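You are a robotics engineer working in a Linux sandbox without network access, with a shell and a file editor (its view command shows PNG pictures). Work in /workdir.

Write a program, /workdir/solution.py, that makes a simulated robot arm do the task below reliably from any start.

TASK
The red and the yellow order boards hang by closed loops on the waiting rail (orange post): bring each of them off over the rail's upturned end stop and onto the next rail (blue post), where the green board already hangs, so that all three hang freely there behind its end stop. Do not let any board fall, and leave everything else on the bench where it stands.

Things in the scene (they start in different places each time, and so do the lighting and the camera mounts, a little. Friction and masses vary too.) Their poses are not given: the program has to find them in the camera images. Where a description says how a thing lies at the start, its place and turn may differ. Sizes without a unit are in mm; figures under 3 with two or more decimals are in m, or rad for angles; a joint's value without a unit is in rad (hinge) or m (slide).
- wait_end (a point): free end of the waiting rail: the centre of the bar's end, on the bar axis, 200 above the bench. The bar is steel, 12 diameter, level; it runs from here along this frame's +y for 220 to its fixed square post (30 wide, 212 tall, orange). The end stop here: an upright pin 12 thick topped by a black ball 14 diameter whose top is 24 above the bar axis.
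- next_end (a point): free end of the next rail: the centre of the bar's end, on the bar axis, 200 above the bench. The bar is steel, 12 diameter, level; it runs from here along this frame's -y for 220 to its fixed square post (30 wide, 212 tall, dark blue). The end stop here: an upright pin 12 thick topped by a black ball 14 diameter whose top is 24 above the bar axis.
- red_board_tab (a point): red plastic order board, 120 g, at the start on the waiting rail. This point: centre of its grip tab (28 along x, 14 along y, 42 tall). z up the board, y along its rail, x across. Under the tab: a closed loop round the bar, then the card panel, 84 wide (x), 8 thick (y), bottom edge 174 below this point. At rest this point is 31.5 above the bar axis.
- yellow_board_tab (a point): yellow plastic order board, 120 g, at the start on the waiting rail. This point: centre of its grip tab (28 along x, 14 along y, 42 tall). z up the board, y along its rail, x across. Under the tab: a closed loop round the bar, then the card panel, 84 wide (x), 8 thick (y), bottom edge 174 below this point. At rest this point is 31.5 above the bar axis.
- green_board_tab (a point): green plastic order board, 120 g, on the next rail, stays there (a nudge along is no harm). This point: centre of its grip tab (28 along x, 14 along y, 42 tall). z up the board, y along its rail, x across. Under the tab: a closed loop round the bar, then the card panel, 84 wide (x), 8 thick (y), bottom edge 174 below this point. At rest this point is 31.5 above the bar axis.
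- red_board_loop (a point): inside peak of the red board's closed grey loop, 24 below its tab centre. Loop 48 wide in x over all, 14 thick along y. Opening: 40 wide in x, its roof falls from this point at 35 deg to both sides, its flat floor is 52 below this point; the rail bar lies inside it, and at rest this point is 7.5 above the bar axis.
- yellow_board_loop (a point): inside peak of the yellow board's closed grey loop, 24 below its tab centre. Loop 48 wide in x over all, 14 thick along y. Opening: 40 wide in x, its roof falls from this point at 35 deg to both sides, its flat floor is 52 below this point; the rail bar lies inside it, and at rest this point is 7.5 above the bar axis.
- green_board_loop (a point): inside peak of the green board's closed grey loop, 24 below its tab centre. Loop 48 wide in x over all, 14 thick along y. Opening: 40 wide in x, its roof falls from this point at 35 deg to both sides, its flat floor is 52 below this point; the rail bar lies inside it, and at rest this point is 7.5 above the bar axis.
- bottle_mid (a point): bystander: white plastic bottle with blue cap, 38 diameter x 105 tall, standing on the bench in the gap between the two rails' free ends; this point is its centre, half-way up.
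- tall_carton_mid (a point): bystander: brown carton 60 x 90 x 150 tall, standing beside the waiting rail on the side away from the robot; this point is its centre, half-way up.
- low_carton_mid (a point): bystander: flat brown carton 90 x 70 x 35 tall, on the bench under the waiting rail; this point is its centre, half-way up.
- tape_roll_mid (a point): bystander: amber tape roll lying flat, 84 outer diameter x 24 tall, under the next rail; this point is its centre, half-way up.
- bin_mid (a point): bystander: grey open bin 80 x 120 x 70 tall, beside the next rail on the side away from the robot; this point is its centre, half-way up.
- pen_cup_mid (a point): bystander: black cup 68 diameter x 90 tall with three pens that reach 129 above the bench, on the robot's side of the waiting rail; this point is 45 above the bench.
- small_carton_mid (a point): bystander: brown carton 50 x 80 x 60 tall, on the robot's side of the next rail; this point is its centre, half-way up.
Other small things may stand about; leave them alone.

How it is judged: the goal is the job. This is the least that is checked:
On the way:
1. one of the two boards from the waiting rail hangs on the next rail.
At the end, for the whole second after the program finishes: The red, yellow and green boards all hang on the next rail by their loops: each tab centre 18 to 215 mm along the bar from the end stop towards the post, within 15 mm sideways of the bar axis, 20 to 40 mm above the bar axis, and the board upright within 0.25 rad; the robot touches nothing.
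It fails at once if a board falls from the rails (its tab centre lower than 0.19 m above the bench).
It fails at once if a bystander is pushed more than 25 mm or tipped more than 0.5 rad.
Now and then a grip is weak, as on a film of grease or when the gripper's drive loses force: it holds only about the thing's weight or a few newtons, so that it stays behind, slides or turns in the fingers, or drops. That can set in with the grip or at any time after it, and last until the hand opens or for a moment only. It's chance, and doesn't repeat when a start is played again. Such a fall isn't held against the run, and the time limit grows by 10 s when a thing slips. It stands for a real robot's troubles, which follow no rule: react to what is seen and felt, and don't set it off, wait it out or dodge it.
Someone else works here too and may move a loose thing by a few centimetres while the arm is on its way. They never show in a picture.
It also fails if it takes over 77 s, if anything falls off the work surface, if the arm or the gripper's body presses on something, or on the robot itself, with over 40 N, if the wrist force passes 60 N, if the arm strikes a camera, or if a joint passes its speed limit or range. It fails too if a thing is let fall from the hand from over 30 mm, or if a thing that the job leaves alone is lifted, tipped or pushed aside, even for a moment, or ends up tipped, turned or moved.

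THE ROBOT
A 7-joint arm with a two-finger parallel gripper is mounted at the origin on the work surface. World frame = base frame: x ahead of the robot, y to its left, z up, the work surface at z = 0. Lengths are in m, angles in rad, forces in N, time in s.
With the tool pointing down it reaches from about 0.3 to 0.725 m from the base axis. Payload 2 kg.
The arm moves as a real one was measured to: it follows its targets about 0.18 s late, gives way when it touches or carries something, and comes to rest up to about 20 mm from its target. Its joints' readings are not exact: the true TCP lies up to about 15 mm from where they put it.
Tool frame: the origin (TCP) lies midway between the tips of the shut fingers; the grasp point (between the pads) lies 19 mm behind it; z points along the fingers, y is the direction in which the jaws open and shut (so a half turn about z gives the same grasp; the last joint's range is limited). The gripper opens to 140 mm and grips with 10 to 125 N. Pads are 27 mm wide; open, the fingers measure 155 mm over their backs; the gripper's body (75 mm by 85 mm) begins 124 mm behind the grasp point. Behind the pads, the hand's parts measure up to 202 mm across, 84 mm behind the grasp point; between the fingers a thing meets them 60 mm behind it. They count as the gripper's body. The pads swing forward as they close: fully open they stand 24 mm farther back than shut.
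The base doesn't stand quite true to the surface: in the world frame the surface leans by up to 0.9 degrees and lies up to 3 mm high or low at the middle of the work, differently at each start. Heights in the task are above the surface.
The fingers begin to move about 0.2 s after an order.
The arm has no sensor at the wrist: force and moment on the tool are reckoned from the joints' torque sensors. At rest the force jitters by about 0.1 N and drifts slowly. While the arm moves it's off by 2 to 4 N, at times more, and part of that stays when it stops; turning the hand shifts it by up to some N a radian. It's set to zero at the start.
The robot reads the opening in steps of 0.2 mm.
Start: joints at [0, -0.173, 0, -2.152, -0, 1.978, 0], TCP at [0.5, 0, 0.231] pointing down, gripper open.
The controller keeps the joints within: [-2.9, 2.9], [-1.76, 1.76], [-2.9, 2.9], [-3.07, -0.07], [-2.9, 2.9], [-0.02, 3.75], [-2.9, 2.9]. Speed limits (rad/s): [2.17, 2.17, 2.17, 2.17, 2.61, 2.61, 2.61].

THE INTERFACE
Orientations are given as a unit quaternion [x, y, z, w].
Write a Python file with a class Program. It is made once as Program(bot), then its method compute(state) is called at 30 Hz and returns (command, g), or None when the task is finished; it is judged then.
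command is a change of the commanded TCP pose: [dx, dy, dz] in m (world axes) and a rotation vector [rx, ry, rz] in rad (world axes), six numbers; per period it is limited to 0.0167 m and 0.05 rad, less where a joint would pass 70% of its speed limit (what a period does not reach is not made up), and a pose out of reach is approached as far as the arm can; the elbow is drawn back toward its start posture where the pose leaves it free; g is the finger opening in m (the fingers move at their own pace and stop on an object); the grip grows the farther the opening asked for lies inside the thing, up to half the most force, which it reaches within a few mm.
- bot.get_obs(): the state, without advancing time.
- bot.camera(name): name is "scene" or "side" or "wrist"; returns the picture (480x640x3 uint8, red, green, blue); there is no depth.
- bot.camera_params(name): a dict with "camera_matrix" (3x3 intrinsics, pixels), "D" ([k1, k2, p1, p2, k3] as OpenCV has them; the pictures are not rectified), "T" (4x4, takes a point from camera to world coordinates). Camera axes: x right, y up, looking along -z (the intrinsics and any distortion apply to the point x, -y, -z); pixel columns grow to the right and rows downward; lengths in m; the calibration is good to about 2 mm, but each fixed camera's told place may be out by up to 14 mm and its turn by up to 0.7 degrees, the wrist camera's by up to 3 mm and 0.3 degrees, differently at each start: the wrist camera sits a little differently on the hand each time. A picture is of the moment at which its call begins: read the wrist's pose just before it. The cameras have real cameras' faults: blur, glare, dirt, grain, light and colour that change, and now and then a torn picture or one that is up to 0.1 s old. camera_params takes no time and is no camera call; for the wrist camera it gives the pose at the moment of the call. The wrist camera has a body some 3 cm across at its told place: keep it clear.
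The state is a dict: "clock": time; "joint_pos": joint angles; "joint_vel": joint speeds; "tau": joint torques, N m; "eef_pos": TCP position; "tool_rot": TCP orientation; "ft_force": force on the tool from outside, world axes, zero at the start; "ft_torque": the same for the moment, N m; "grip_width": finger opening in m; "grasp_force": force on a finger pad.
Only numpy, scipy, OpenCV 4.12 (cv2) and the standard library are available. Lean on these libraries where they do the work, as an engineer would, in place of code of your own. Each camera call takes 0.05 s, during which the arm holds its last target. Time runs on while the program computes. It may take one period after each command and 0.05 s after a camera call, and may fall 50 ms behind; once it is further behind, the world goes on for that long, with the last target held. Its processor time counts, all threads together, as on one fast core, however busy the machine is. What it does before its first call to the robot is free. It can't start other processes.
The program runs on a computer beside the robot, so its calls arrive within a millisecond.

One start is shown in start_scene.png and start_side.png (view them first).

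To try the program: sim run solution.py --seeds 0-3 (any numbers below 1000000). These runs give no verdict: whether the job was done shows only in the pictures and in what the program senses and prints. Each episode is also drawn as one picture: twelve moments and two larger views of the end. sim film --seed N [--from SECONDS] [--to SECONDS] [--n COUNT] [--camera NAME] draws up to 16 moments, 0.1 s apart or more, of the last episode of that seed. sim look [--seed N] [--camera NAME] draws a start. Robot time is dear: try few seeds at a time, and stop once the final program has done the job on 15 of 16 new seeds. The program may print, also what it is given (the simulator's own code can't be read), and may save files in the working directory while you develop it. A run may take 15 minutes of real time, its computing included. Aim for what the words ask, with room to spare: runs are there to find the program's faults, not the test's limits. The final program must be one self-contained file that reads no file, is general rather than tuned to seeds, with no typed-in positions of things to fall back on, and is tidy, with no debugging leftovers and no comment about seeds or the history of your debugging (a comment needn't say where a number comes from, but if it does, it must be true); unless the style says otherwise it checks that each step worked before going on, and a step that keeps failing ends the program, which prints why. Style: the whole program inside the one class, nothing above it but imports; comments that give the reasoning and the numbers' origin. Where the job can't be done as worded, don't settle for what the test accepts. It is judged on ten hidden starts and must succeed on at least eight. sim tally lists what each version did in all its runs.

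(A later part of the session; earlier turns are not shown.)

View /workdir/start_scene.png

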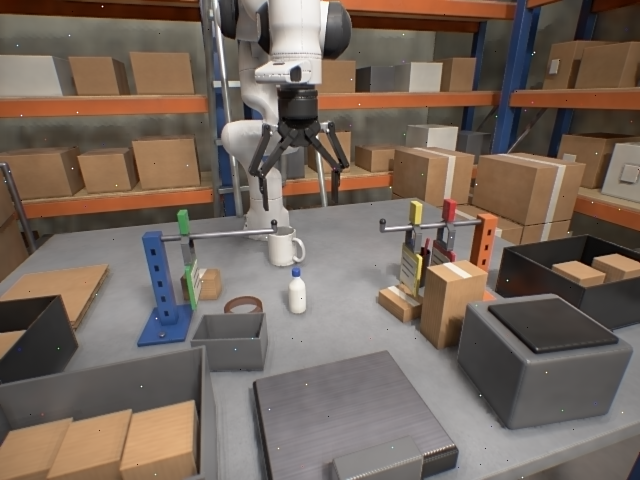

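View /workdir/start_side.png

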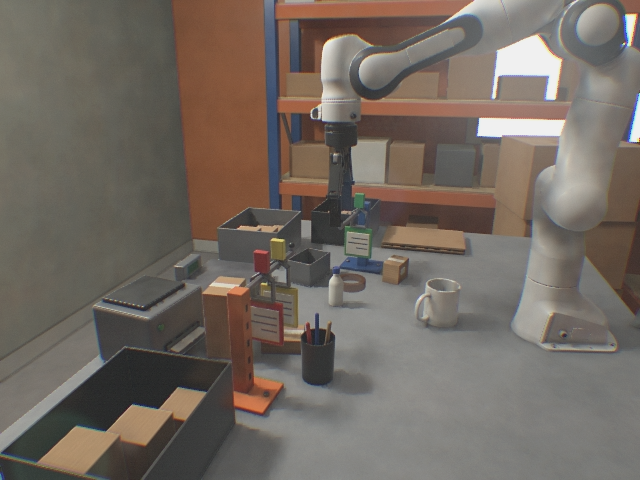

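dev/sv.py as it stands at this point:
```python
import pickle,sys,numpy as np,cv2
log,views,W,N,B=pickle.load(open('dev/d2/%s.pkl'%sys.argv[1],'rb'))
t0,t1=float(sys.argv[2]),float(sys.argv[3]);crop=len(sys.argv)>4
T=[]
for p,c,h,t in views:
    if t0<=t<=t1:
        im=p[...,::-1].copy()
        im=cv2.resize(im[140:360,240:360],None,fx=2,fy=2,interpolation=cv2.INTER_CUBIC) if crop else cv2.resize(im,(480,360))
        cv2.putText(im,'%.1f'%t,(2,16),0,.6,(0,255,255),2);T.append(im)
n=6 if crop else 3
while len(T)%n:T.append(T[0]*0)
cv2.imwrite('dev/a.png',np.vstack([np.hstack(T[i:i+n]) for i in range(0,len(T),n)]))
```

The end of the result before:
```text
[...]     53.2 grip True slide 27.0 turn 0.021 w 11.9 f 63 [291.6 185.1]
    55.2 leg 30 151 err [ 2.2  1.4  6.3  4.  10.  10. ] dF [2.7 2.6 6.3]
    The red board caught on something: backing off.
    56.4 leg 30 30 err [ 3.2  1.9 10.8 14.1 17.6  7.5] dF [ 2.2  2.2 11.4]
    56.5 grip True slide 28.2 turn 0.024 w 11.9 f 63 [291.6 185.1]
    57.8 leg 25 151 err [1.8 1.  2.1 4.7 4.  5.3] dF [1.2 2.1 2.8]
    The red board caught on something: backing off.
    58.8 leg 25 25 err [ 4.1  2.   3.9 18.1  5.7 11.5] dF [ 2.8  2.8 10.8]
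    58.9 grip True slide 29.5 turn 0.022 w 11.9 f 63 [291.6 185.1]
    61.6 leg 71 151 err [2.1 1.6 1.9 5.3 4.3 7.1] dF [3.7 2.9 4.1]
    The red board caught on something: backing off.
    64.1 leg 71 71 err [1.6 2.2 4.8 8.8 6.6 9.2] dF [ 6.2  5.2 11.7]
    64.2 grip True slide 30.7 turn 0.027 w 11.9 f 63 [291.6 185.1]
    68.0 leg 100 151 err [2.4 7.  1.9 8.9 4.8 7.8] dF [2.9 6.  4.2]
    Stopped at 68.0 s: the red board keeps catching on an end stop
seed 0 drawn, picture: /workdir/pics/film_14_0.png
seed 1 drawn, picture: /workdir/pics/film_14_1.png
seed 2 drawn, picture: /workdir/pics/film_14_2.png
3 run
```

```bash
cd /workdir && python3 dev/sv.py 1.17461 14 54 c
```

View /workdir/dev/a.png

View /workdir/pics/film_14_2.png

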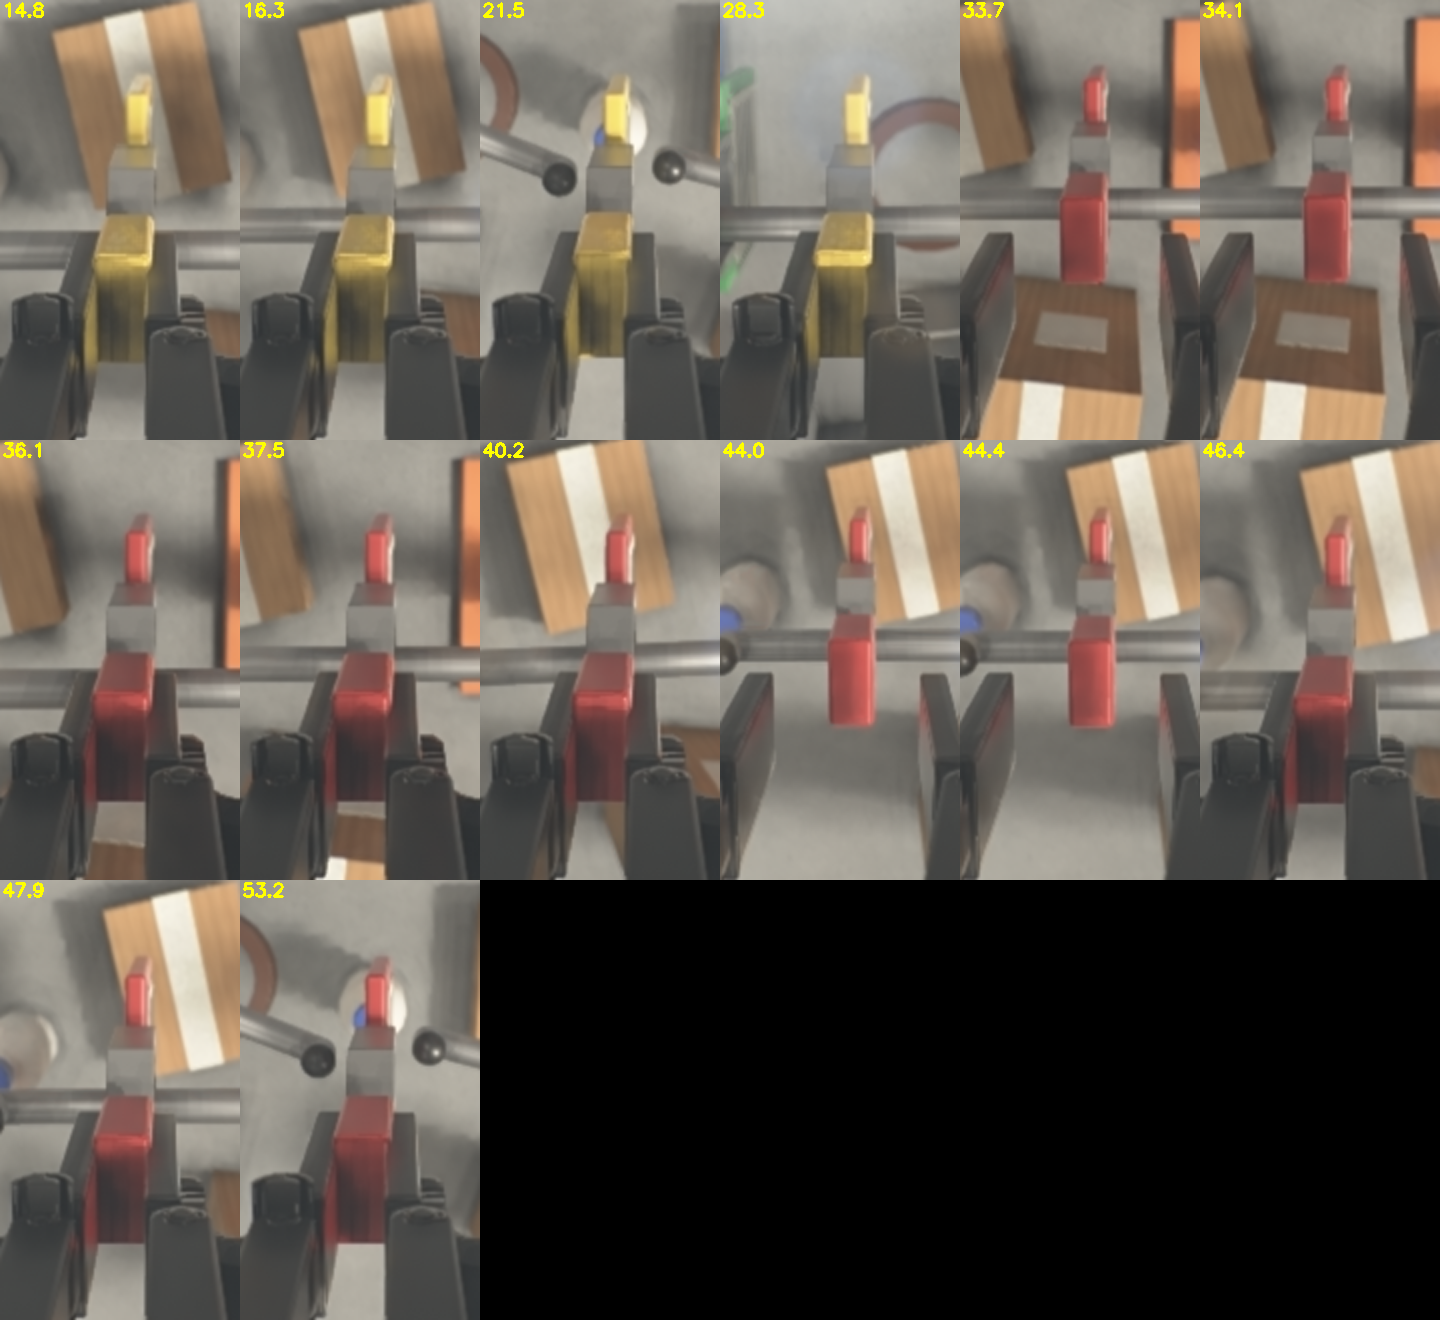

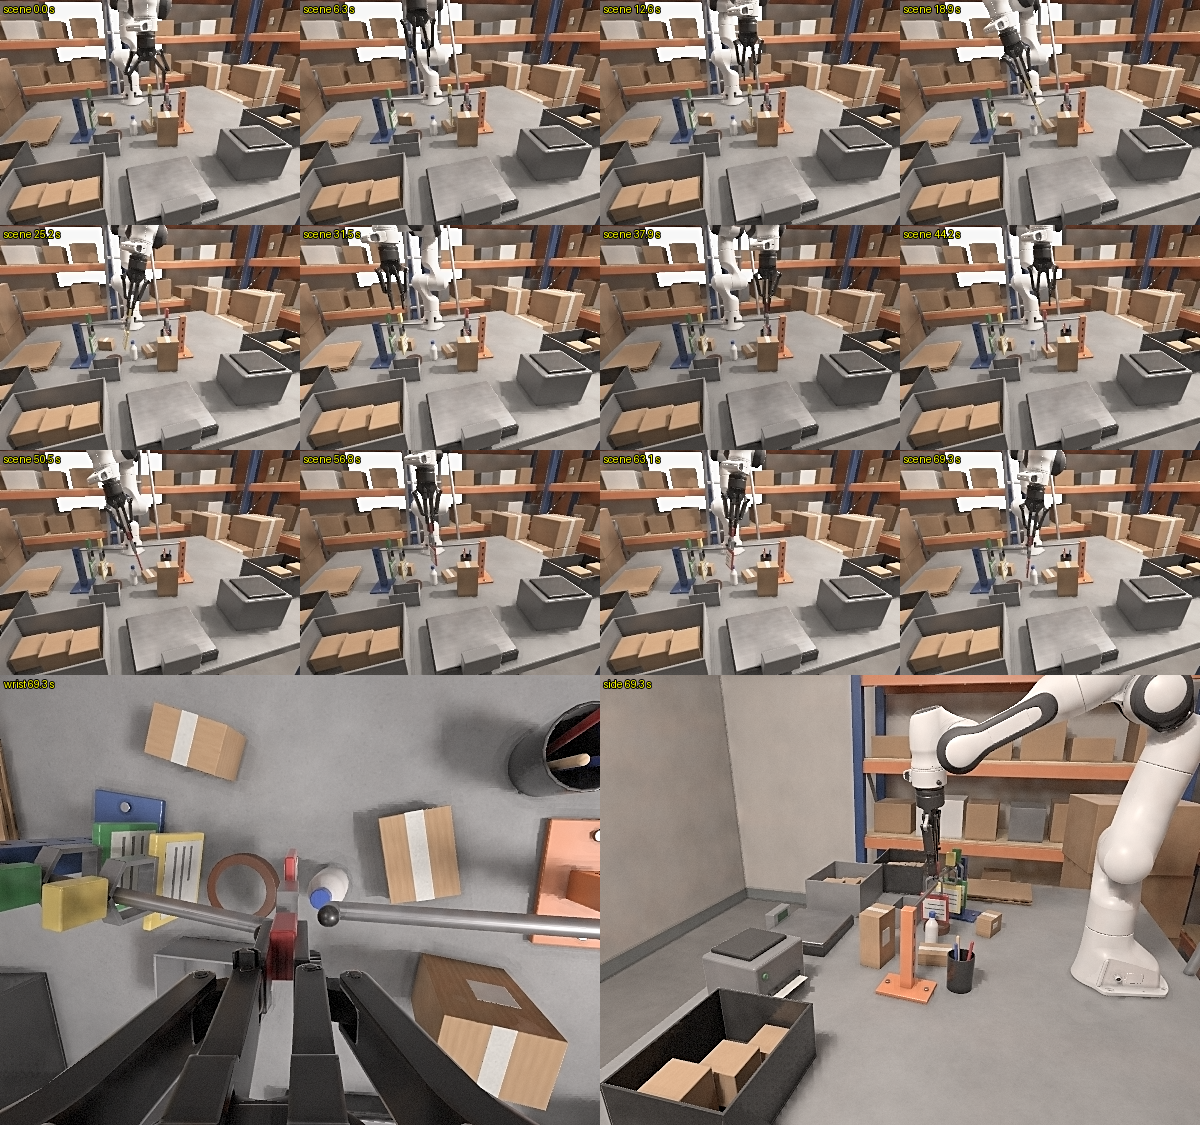

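```bash
cd /workdir && cat > dev/lg.py <<'E'
import pickle,sys,numpy as np
np.set_printoptions(precision=1,suppress=True,linewidth=200)
log,views,W,N,B=pickle.load(open('dev/d2/%s.pkl'%sys.argv[1],'rb'))
for l in [l for l in log if float(sys.argv[2])<=l['clock']<=float(sys.argv[3])][::int(sys.argv[4])]:
    print('%.2f'%l['clock'],l['eef_pos']*1e3,l['err']*1e3,l['ft_force'],'%.1f %.1f'%(l['grip_width']*1e3,l['grasp_force']))
E
python3 dev/lg.py 1.17051 32.5 37.2 3; echo;  python3 dev/lg.py 1.17051 25.6 27.6 2; echo; python3 dev/lg.py 1.15918 17.5 21.3 3;echo; python3 dev/lg.py 1.17461 16.3 21.5 4
```

```text
32.52 [556.8 294.6 227.5] [-0.5  0.6 -0.1  1.2  0.5  2.1] [0.8 2.9 1. ] 40.0 0.0
32.62 [556.5 295.2 222.2] [-0.2  0.1  0.9  0.3 -1.1  1.1] [1.9 2.9 1.1] 40.0 0.0
32.73 [556.  294.2 220.5] [ 0.4  1.   1.   2.3 -2.6  0.7] [1.9 3.2 2.2] 40.0 0.0
32.83 [556.2 293.9 220.6] [ 0.1  1.3  0.9  3.  -2.   1.6] [1.6 3.5 1.1] 40.0 0.0
32.92 [556.4 294.6 220.6] [-0.1  0.6  0.9  1.1 -1.6  2.4] [1.9 2.8 1.3] 40.0 0.0
33.02 [556.3 294.9 220.5] [ 0.1  0.3  1.   0.7 -1.8  0.9] [1.4 2.5 1.4] 40.0 0.0
33.12 [556.4 294.7 220.5] [-0.1  0.5  1.   1.9 -1.2  0.5] [1.  2.4 0.7] 34.1 0.0
33.23 [556.1 295.3 220.8] [ 0.2 -0.   0.7  0.6 -1.4  1.5] [ 3.4 -0.5  0.8] 12.3 61.5
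33.33 [556.  295.5 220.9] [ 0.3 -0.3  0.6 -0.6 -1.9  1.8] [1.4 2.8 0.1] 12.3 61.5
33.42 [556.2 295.1 220.9] [ 0.1  0.1  0.6  0.4 -1.4  0.5] [1.5 2.6 0.4] 12.3 62.1
33.67 [556.4 294.7 220.8] [-0.1  0.5  0.7  2.2 -0.5  0.1] [0.8 3.  0.1] 13.8 6.4
33.77 [556.6 294.8 221. ] [-0.2  0.4  0.6  1.5 -0.5  0.9] [ 1.3  3.  -0.8] 13.8 6.3
33.88 [557.1 295.1 222.1] [-0.8  0.2  0.8 -0.2  0.1  2.4] [ 0.7  3.1 -1.6] 13.8 6.2
33.98 [557.2 295.1 224.4] [-1.   0.2  1.1  0.2  0.3  1.9] [ 2.8  1.8 -1.9] 13.8 5.8
34.08 [557. 295. 228.] [-0.8  0.4  1.   1.5  0.5  0.9] [ 2.8  2.4 -1.9] 13.8 5.2
34.17 [556.7 294.9 232.8] [-0.6  0.6  0.3  1.8  1.   1.2] [ 2.2  3.5 -1.4] 13.8 5.5
34.27 [556.5 295.1 237.7] [-0.4  0.5 -0.3  0.4  1.1  2. ] [ 1.7  1.8 -0.4] 13.7 6.2
34.38 [556.5 295.1 241.9] [-0.5  0.6 -0.3  0.2  1.   1.1] [ 1.3  2.4 -0.7] 13.7 6.2
34.48 [556.6 295.2 245.1] [-0.6  0.6  0.2  1.1  1.   0.9] [ 1.8  2.  -0.8] 13.7 6.3
34.58 [556.6 295.4 247.7] [-0.7  0.5  0.5  1.8  1.2  0.7] [1.8 2.9 0. ] 13.7 6.3
34.67 [556.7 296.  249.3] [-0.8 -0.1  0.7  0.3  1.5  1.3] [ 2.   2.6 -0.6] 13.7 6.2
34.77 [556.7 296.1 249.5] [-0.8 -0.2  0.9 -0.4  1.5  1.3] [ 1.7  2.5 -1.3] 13.7 6.3
34.88 [556.7 296.  249.5] [-0.8 -0.1  0.9  0.2  1.7  0.4] [ 2.5  2.8 -1. ] 13.7 6.3
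35.12 [556.6 296.1 249.6] [-0.7 -0.1  0.8  1.3  2.1  0.2] [ 2.4  3.  -1. ] 13.7 6.3
35.23 [556.1 295.9 250.1] [-0.2  0.   0.3  0.8  0.1  1. ] [ 2.2  2.9 -0.7] 13.7 6.2
35.33 [556.1 295.6 251.6] [-0.2  0.4 -0.1  0.2 -1.3  1.2] [ 2.2  2.5 -1.1] 13.7 6.2
35.42 [556.5 295.8 253.1] [-0.6  0.1 -0.   0.1 -0.   1. ] [ 1.2  1.5 -1.2] 13.5 6.2
35.52 [556.5 296.5 253.9] [-0.6 -0.5  0.7  0.1  1.5  0.1] [ 1.1  2.3 -1. ] 13.5 6.2
35.62 [556.6 296.5 254.2] [-0.7 -0.5  1.1  0.4  2.2  0. ] [ 1.2  2.3 -1.5] 13.5 6.2
35.73 [556.4 296.  254.4] [-0.5 -0.   0.9  0.7  1.3  1. ] [ 1.   3.1 -0.7] 13.5 6.2
35.83 [556.  295.8 254.6] [-0.2  0.2  0.7  0.1 -0.4  1.2] [ 1.   3.6 -0.2] 13.5 6.3
35.92 [556.1 295.8 254.6] [-0.2  0.2  0.1  0.3 -0.1  0.6] [1.1 3.1 0.5] 13.5 6.3
36.02 [556.2 296.2 254.5] [-0.3 -0.2 -1.6  0.4  0.8  0.1] [1.1 3.  1.7] 13.5 6.4
36.12 [556.6 296.5 253.5] [-0.7 -0.5 -2.4  0.1  2.4 -0. ] [1.3 2.4 0.7] 13.5 6.6
36.23 [556.7 296.2 251.1] [-0.8 -0.3 -1.8  0.1  2.7  0.5] [1.2 3.8 1.6] 13.5 7.0
36.33 [556.2 295.9 248.2] [-0.3 -0.  -0.7 -0.1  1.2  1.1] [1.1 2.6 1.7] 13.5 7.5
36.42 [555.8 295.6 246.7] [ 0.1  0.3 -1.   0.8 -0.   0.6] [2.5 2.9 1.4] 13.5 7.8
36.52 [555.6 295.6 247. ] [ 0.4  0.4 -0.5  1.4 -0.4  0.3] [ 2.3  2.5 -1. ] 13.5 7.7
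36.62 [555.7 295.6 247.1] [ 0.7  0.4  2.   1.6 -0.1  0.2] [ 2.7  2.7 -0.5] 13.7 6.4
36.73 [556.  295.7 247.8] [0.3 0.3 1.3 0.9 0.6 0.7] [2.8 2.5 0.1] 27.7 0.0
36.83 [556.5 295.7 250.2] [-0.1  0.3 -1.   0.   1.   1.4] [ 2.3  2.5 -0.5] 40.0 0.0
36.92 [557.2 295.8 251.4] [-0.8  0.3 -2.3 -0.5  2.6  0.8] [1.8 1.3 0.2] 40.0 0.0
37.02 [556.5 295.6 251.4] [-0.1  0.4 -1.4  0.8  0.9  0.5] [ 2.4  1.3 -0.4] 40.0 0.0
37.12 [555.6 295.5 253. ] [ 0.8  0.5  1.2  2.2 -1.4 -0.1] [ 2.6  2.8 -1.9] 40.0 0.0

25.62 [ 534.3 -261.3  242.1] [-0.1  0.9  0.3 -0.4  0.2 -0. ] [ 0.5 -0.  -1.2] 12.1 61.6
25.68 [ 534.2 -261.   239.2] [ 0.1  0.5  0.6 -0.8 -0.3 -0.3] [ 1.7  1.6 -1.3] 12.1 61.6
25.75 [ 534.1 -260.3  236.8] [ 0.2 -0.2  0.5 -1.2 -0.5 -1.4] [ 2.   0.5 -0.7] 12.1 61.6
25.82 [ 534.2 -259.6  234.9] [ 0.  -1.   0.1 -1.3 -0.2 -2.5] [ 0.2  1.5 -0.5] 12.1 61.6
25.88 [ 534.4 -259.1  233.3] [-0.1 -1.4 -0.2 -1.3  0.3 -3.2] [-0.4  1.7 -1.1] 12.1 61.6
25.95 [ 534.3 -259.2  232. ] [-0.1 -1.4 -0.5 -1.3  0.6 -3.1] [ 1.2  1.7 -1. ] 12.1 61.6
26.02 [ 534.1 -259.5  231.3] [ 0.2 -1.1 -0.7 -1.8 -0.2 -2.4] [ 1.3  0.1 -0.8] 12.1 61.6
26.08 [ 533.8 -259.9  230.8] [ 0.5 -0.7 -0.6 -2.2 -0.9 -1.5] [ 0.8 -0.7 -1.2] 12.1 61.6
26.15 [ 533.6 -260.2  230.4] [ 0.7 -0.4 -0.3 -2.5 -1.3 -0.9] [-0.3  0.  -1.8] 12.1 61.6
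26.22 [ 533.8 -260.4  230.5] [ 0.4 -0.2 -0.3 -2.4 -0.6 -0.8] [ 0.2  1.  -1.9] 12.1 61.6
26.28 [ 534.3 -260.3  230.5] [-0.  -0.3 -0.3 -2.   0.6 -1.2] [ 0.3  0.1 -1.5] 12.1 61.6
26.35 [ 534.9 -260.1  230.1] [-0.7 -0.5  0.  -1.5  2.  -1.9] [ 0.9  0.6 -1.5] 12.1 61.6
26.42 [ 535.1 -259.8  229.2] [-0.9 -0.8 -0.2 -1.4  2.6 -2.4] [ 0.3 -0.2 -1.5] 12.1 61.6
26.48 [ 534.8 -259.5  228. ] [-0.6 -1.2 -0.2 -1.9  2.  -2.2] [ 0.3  0.1 -1.9] 12.1 61.6
26.55 [ 534.3 -259.4  226.7] [-0.1 -1.3 -0.1 -2.5  1.  -1.8] [ 0.7 -0.7 -1.6] 12.1 61.6
26.62 [ 534.1 -259.6  225.4] [ 0.2 -1.1 -0.  -2.8  0.5 -1.2] [ 0.9  0.4 -0.7] 12.1 61.6
26.68 [ 534.2 -260.   224. ] [ 0.1 -0.6  0.1 -2.7  0.7 -0.6] [ 0.9  0.4 -0.1] 12.1 61.6
26.75 [ 534.2 -260.4  223.4] [ 0.  -0.3 -0.4 -2.5  0.7 -0.4] [-1.8  0.8  3.3] 12.1 62.0
26.82 [ 534.2 -260.4  223.4] [ 0.  -0.3 -1.6 -2.5  0.6 -0.5] [-1.1  0.7  4.5] 12.1 62.1
26.88 [ 534.2 -260.4  223.4] [ 0.  -0.3 -2.8 -2.2  0.5 -0.9] [-1.   0.6  4.3] 12.1 62.1
26.95 [ 534.2 -260.4  223.4] [ 0.  -0.4 -4.1 -1.7  0.3 -1.2] [-1.1  0.5  3. ] 12.1 62.1
27.02 [ 534.2 -260.4  223.5] [ 0.  -0.3 -4.2 -1.1  0.1 -0.6] [-1.2  0.5  2.2] 12.1 62.1
27.08 [ 534.2 -260.4  223.4] [ 0.  -0.2 -1.7 -1.   0.  -0.3] [-0.9  0.5  3.3] 12.1 62.1
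27.15 [ 534.2 -260.4  223.4] [-0.   0.  -0.  -1.2  0.2 -0.2] [-1.1  0.5  3.7] 12.1 62.1
27.22 [ 534.2 -260.3  223.4] [-0.  -0.1  0.  -1.3  0.2 -0.3] [ 0.5 -1.3  0.1] 18.0 0.0
27.28 [ 534.4 -260.1  223.4] [-0.2 -0.3  0.  -1.5  0.3 -0.7] [ 0.2  0.3 -0.1] 34.4 0.0
27.35 [ 534.5 -259.8  223.3] [-0.3 -0.6  0.  -1.6  0.4 -1.2] [0.2 0.4 0.6] 40.0 0.0
27.42 [ 534.6 -259.6  223.3] [-0.4 -0.8  0.  -1.7  0.4 -1.6] [ 0.3  0.8 -0.3] 40.0 0.0
27.48 [ 534.9 -259.7  223.7] [-0.7 -0.7 -0.3 -1.5  1.1 -1.7] [-0.3 -0.2 -0.8] 40.0 0.0
27.55 [ 535.5 -260.   224.7] [-1.3 -0.4 -0.4 -0.9  2.6 -1.6] [-0.3  0.6 -1. ] 40.0 0.0

17.50 [580.6   4.9 254. ] [ 0.4 -2.6 -0.1 -0.2 -0.4  0.1] [-2.6 -0.5 -2.3] 11.9 62.1
17.60 [581.1  -1.3 253.6] [ 0.5 -0.6  0.2 -0.9 -0.9  1. ] [-3.1  2.  -3.1] 11.9 62.1
17.70 [581.8  -8.  253.3] [ 0.3  1.5  0.5 -1.3 -0.4  2.1] [-2.6  2.7 -0.7] 11.9 62.1
17.80 [582.5 -13.1 253.3] [ 0.2  1.7  0.4 -1.3  0.1  2.3] [-2.6  2.6 -0.1] 11.9 62.1
17.90 [583.  -16.7 253.5] [ 0.3 -0.2  0.2 -1.2 -0.   1.2] [-1.4  2.6 -2. ] 11.9 62.1
18.00 [583.6 -21.2 254. ] [ 0.6 -2.4 -0.3 -0.3 -0.2 -0.1] [-1.8  2.6  0.6] 11.9 62.1
18.10 [585.2 -28.3 255.2] [ 1.5 -2.5 -0.3  1.1  0.1  0. ] [-2.7  1.1 -0.1] 11.9 62.1
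18.20 [588.7 -35.7 257.3] [ 2.6  0.5  0.4 -0.   0.8  1.6] [-4.  -0.7 -1.7] 11.9 62.1
18.30 [594.3 -39.6 260.3] [ 2.2  2.7  0.9 -1.4  0.7  6.3] [-0.8 -1.3 -0.5] 11.9 62.1
18.40 [600.6 -39.1 264.1] [1.2 2.4 0.8 0.8 1.2 0. ] [-2.  -1.1 -0.9] 11.9 62.2
18.50 [606.9 -35.4 268.8] [ 0.3 -0.9  0.6 -0.3  1.3 -5.3] [-2.5 -0.1  0.3] 11.9 62.2
18.60 [612.  -32.8 273.9] [-0.4 -2.8  0.9 -0.4  0.4 -5. ] [-1.3 -0.3 -2.2] 11.9 62.2
18.70 [614.6 -33.3 280.2] [-0.2 -1.5  0.9  0.7  0.7 -3. ] [-2.4 -0.2 -2.4] 11.9 62.2
18.80 [616.5 -34.8 287.7] [-1.1  1.   0.5 -1.5  0.6 -2. ] [-2.1  0.2 -1.7] 11.9 62.2
18.90 [616.7 -33.6 296.8] [-1.4  0.9  0.9 -4.9 -1.7 -2.2] [ 0.4 -0.6 -2.8] 11.9 62.2
19.00 [616.3 -30.2 307.7] [-1.1 -1.6  1.2 -2.8 -1.6 -2.6] [-2.1 -0.3 -2.1] 11.9 62.1
19.10 [615.3 -27.2 320.1] [-0.2 -3.8  0.2  0.7  0.3 -3. ] [-1.6  2.8 -1.4] 11.9 62.1
19.20 [614.2 -26.7 333. ] [ 0.8 -3.6 -1.1  0.7  1.6 -2.7] [-2.4  2.5 -1.6] 11.9 62.1
19.30 [613.5 -28.8 344.9] [ 1.4 -0.8 -1.4 -1.3  1.3 -1. ] [-3.3  0.8 -3.1] 11.9 62.1
19.40 [613.3 -30.9 355.7] [ 1.5  2.  -0.4 -2.1  0.2  0.7] [-2.  -0.6 -2.8] 11.9 62.1
19.50 [613.6 -30.1 366.5] [ 1.1  1.9  1.  -1.4 -1.   1.3] [-1.1  0.5 -3.2] 11.9 62.1
19.60 [613.2 -26.4 378.2] [ 0.4 -0.6  1.4 -0.5 -1.3  0.3] [-0.6  1.1 -3.3] 11.9 62.1
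19.70 [611.  -22.6 391.3] [ 0.6 -2.8  0.2  0.1  0.  -0.6] [-1.4 -0.4 -2.4] 11.9 62.1
19.80 [607.6 -20.5 403.6] [-0.2 -2.2 -0.3 -0.9  1.6 -0.6] [-0.1  0.8 -1.4] 11.9 62.1
19.90 [603.8 -19.4 411.4] [-2.3  0.2  0.2 -1.8  5.6  0.3] [-0.6  0.4 -1.8] 11.9 62.1
20.00 [601.  -16.9 417.1] [-6.8  1.8 -1.3 -1.6 12.6  2. ] [-0.2  0.8 -1.9] 11.9 62.1
20.10 [593.4 -11.  419.3] [-8.7  0.8 -2.5 -1.9  9.9  0.5] [ 0.2 -0.8 -1.5] 11.9 62.1
20.20 [581.   -3.9 419.1] [-6.5 -1.2 -2.3 -1.  -0.3 -2.3] [ 0.6  0.7 -2.5] 11.9 62.1
20.30 [567.5   2.4 418.6] [-2.9 -2.4 -1.8 -0.8 -7.5 -2.1] [ 0.1  1.2 -1. ] 11.9 62.1
20.40 [556.8   6.5 419.1] [-2.  -1.4 -2.2 -0.7 -3.6 -1. ] [ 1.1  0.1 -1.1] 11.9 62.1
20.50 [546.8   9.7 419.6] [-2.   0.6 -2.7 -0.4  1.3 -0.3] [ 1.2 -0.3 -2.2] 11.9 62.1
20.60 [536.1  14.  419.1] [-1.3  1.4 -2.2  0.3  0.4 -1.2] [ 1.1  0.1 -1.1] 11.9 62.1
20.70 [527.   19.4 416.8] [-0.5  0.3 -2.1  1.2 -1.4 -2.6] [ 0.8  0.5 -1.5] 11.9 62.1
20.80 [521.1  23.5 413.3] [ 0.7 -1.3 -2.1  2.  -1.  -1.5] [-0.5  0.6 -1.7] 11.9 62.1
20.90 [518.3  23.6 409.8] [ 2.1 -0.6 -0.4  2.3 -0.6 -0.9] [-0.8  0.3 -2.6] 11.9 62.1
21.00 [517.9  22.  407.7] [ 2.4  0.5  1.1  2.2 -1.8  0.7] [ 0.7  0.9 -1.1] 11.9 62.1
21.25 [519.8  21.3 408.2] [ 0.4  1.8  1.2  1.8 -1.2  3.2] [-0.1  0.5 -0.6] 11.9 62.1

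16.46 [460.9  17.3 252.5] [ 0.6  0.   1.   0.1 -1.8  0.1] [ 0.8 -0.3 -2.2] 11.9 62.6
16.59 [461.   17.5 252.5] [ 0.6 -0.2  1.  -2.2 -1.7  1.3] [ 0.2  0.3 -2.1] 11.9 62.6
16.73 [461.3  16.9 252.2] [ 0.  -1.5  0.9 -5.5 -1.7  3.6] [ 0.1 -0.8 -2.4] 11.9 62.5
16.86 [461.   12.  251.4] [-0.3 -1.   0.7 -0.9 -2.7  2.4] [-0.3 -0.4 -1.3] 11.9 62.5
16.99 [459.8   4.5 250.3] [ 0.   0.7  0.7 -0.8 -2.9  3.1] [ 0.8 -0.  -3.5] 11.9 62.5
17.12 [458.3  -3.2 249.3] [ 0.7  1.6  0.6 -2.8 -2.1  4.1] [-0.4 -0.3 -2.2] 11.9 62.5
17.26 [457.5 -10.5 248.9] [ 0.5  1.5  0.1 -0.4 -0.2  4.7] [ 0.1 -0.9 -2.4] 11.9 62.5
17.39 [456.2 -18.4 249.1] [ 0.7  1.4 -0.3  5.1  0.9  3.1] [ 0.7 -0.5 -2.5] 11.9 62.5
17.52 [454.8 -25.2 249.5] [1.1 0.9 0.2 1.6 1.  1.8] [ 0.7  0.2 -2.2] 11.9 62.6
17.66 [454.8 -29.7 250.6] [ 0.3 -1.1  0.2 -6.9  1.4  2.6] [ 0.4 -0.  -1.5] 11.9 62.6
17.79 [454.9 -36.  251.4] [-0.3 -1.2 -0.  -2.3  1.1  2.1] [-1.5  0.1 -1.1] 11.9 62.6
17.93 [454.3 -41.7 251.7] [-0.1 -0.8 -0.2 -0.3  0.6  2.1] [-0.   0.3 -2. ] 11.9 62.6
18.06 [453.2 -47.4 251.4] [ 0.7  0.5  0.1 -1.2 -0.3  2.5] [ 0.6 -0.4 -0.4] 11.9 62.6
18.19 [453.3 -51.6 251.2] [ 0.5  0.2  0.2 -2.5  0.4  2.6] [0.7 1.4 0.5] 11.9 62.6
18.32 [453.4 -55.3 251.1] [ 0.2 -0.7  0.  -1.   0.2  1.4] [-0.3  1.6 -0.7] 11.9 62.6
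18.46 [453.3 -60.  250.8] [ 0.3 -1.  -0.  -0.6 -0.3  0.8] [-0.6  0.8 -0.8] 11.9 62.5
18.59 [453.1 -66.2 250.5] [ 0.7 -0.3 -0.  -1.5  0.1  1.2] [-0.3  1.3 -2. ] 11.9 62.4
18.73 [453.4 -72.4 250.5] [ 1.1 -0.3 -0.1 -1.2  0.7  1.9] [ 0.1  0.  -1.8] 11.6 67.3
18.86 [454.4 -77.9 250.5] [ 1.4 -1.  -0.3 -1.   0.9  1.8] [-0.   1.2 -1. ] 11.6 67.3
18.99 [456.2 -83.8 251. ] [ 1.7 -0.9 -0.2  0.9  0.7  2.4] [-0.4  0.8 -1.8] 11.6 67.3
19.12 [458.2 -91.  252.8] [ 1.1  1.6  1.8  4.8 -1.8  2.5] [-0.9 -1.4 -2.8] 11.6 67.4
19.26 [460.1 -93.2 258.3] [-0.6  1.9  2.4  3.3 -3.4  3.2] [-0.3 -0.7 -2.1] 11.6 67.4
19.39 [461.2 -89.9 267.1] [-2.1 -1.5 -0.6 -4.1  0.4 -3.5] [ 1.3 -1.7 -2.2] 11.6 67.4
19.52 [460.4 -90.2 272.5] [-1.9 -0.9 -0.3 -0.5  2.1 -5.1] [-0.5 -0.7 -2.8] 11.6 67.4
19.66 [458.9 -91.  277. ] [-1.   0.6  0.5  0.4  0.1 -2.5] [ 0.3 -0.5 -2.8] 11.6 67.4
19.79 [458.3 -89.5 281.9] [-1.  -0.1  0.2 -1.8 -0.  -2.6] [ 0.8 -0.7 -2.4] 11.6 67.4
19.93 [457.5 -87.8 286.7] [-0.6 -0.8 -0.1 -1.4 -1.6 -3.6] [ 0.9 -0.6 -3.1] 11.6 67.4
20.06 [456.7 -86.7 291.2] [-0.4 -0.7 -0.  -0.6 -2.1 -3.3] [-0.7 -1.7 -3.7] 11.6 67.4
20.19 [456.  -85.7 296.1] [-0.4 -0.3  0.4 -1.6 -1.5 -2.9] [-0.2 -1.4 -3.5] 11.6 67.4
20.32 [455.3 -83.7 301.9] [-0.4 -0.5  0.2 -1.6 -0.9 -3.2] [ 0.3 -1.7 -2.7] 11.6 67.4
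20.46 [455.5 -81.  308.3] [-1.2 -1.2 -0.4 -0.4  2.  -3.7] [ 0.6 -1.  -1.9] 11.6 67.4
20.59 [453.9 -78.3 313.9] [-0.1 -1.5 -0.  -1.   0.6 -4.4] [ 0.2 -1.  -1.9] 11.6 67.4
20.73 [452.6 -76.2 319.6] [ 0.8 -1.1  0.1 -0.9 -1.  -5.3] [-0.5 -2.  -2.5] 11.6 67.4
20.86 [455.2 -73.9 324.5] [ -0.8  -0.6   0.2  -3.5   2.7 -16.4] [-0.4 -1.2 -2.5] 11.6 67.4
20.99 [457.1 -72.5 325.2] [ 0.8 -1.1 -1.3 -6.6  5.4  7.1] [-1.  -0.3 -2.2] 11.6 67.4
21.12 [459.5 -74.2 322.5] [ 2.7  1.2 -1.7  1.3  3.3 15.5] [-0.9  0.3 -0.7] 11.6 67.4
21.26 [463.6 -74.2 317. ] [ 1.1  1.7  1.   2.3  1.1 13.2] [-0.  -0.2 -1.5] 11.6 67.4
21.39 [465.9 -73.  315. ] [-0.4  0.9  2.6  0.2 -3.4  0.9] [ 1.  -1.1 -2.2] 11.6 67.4
```

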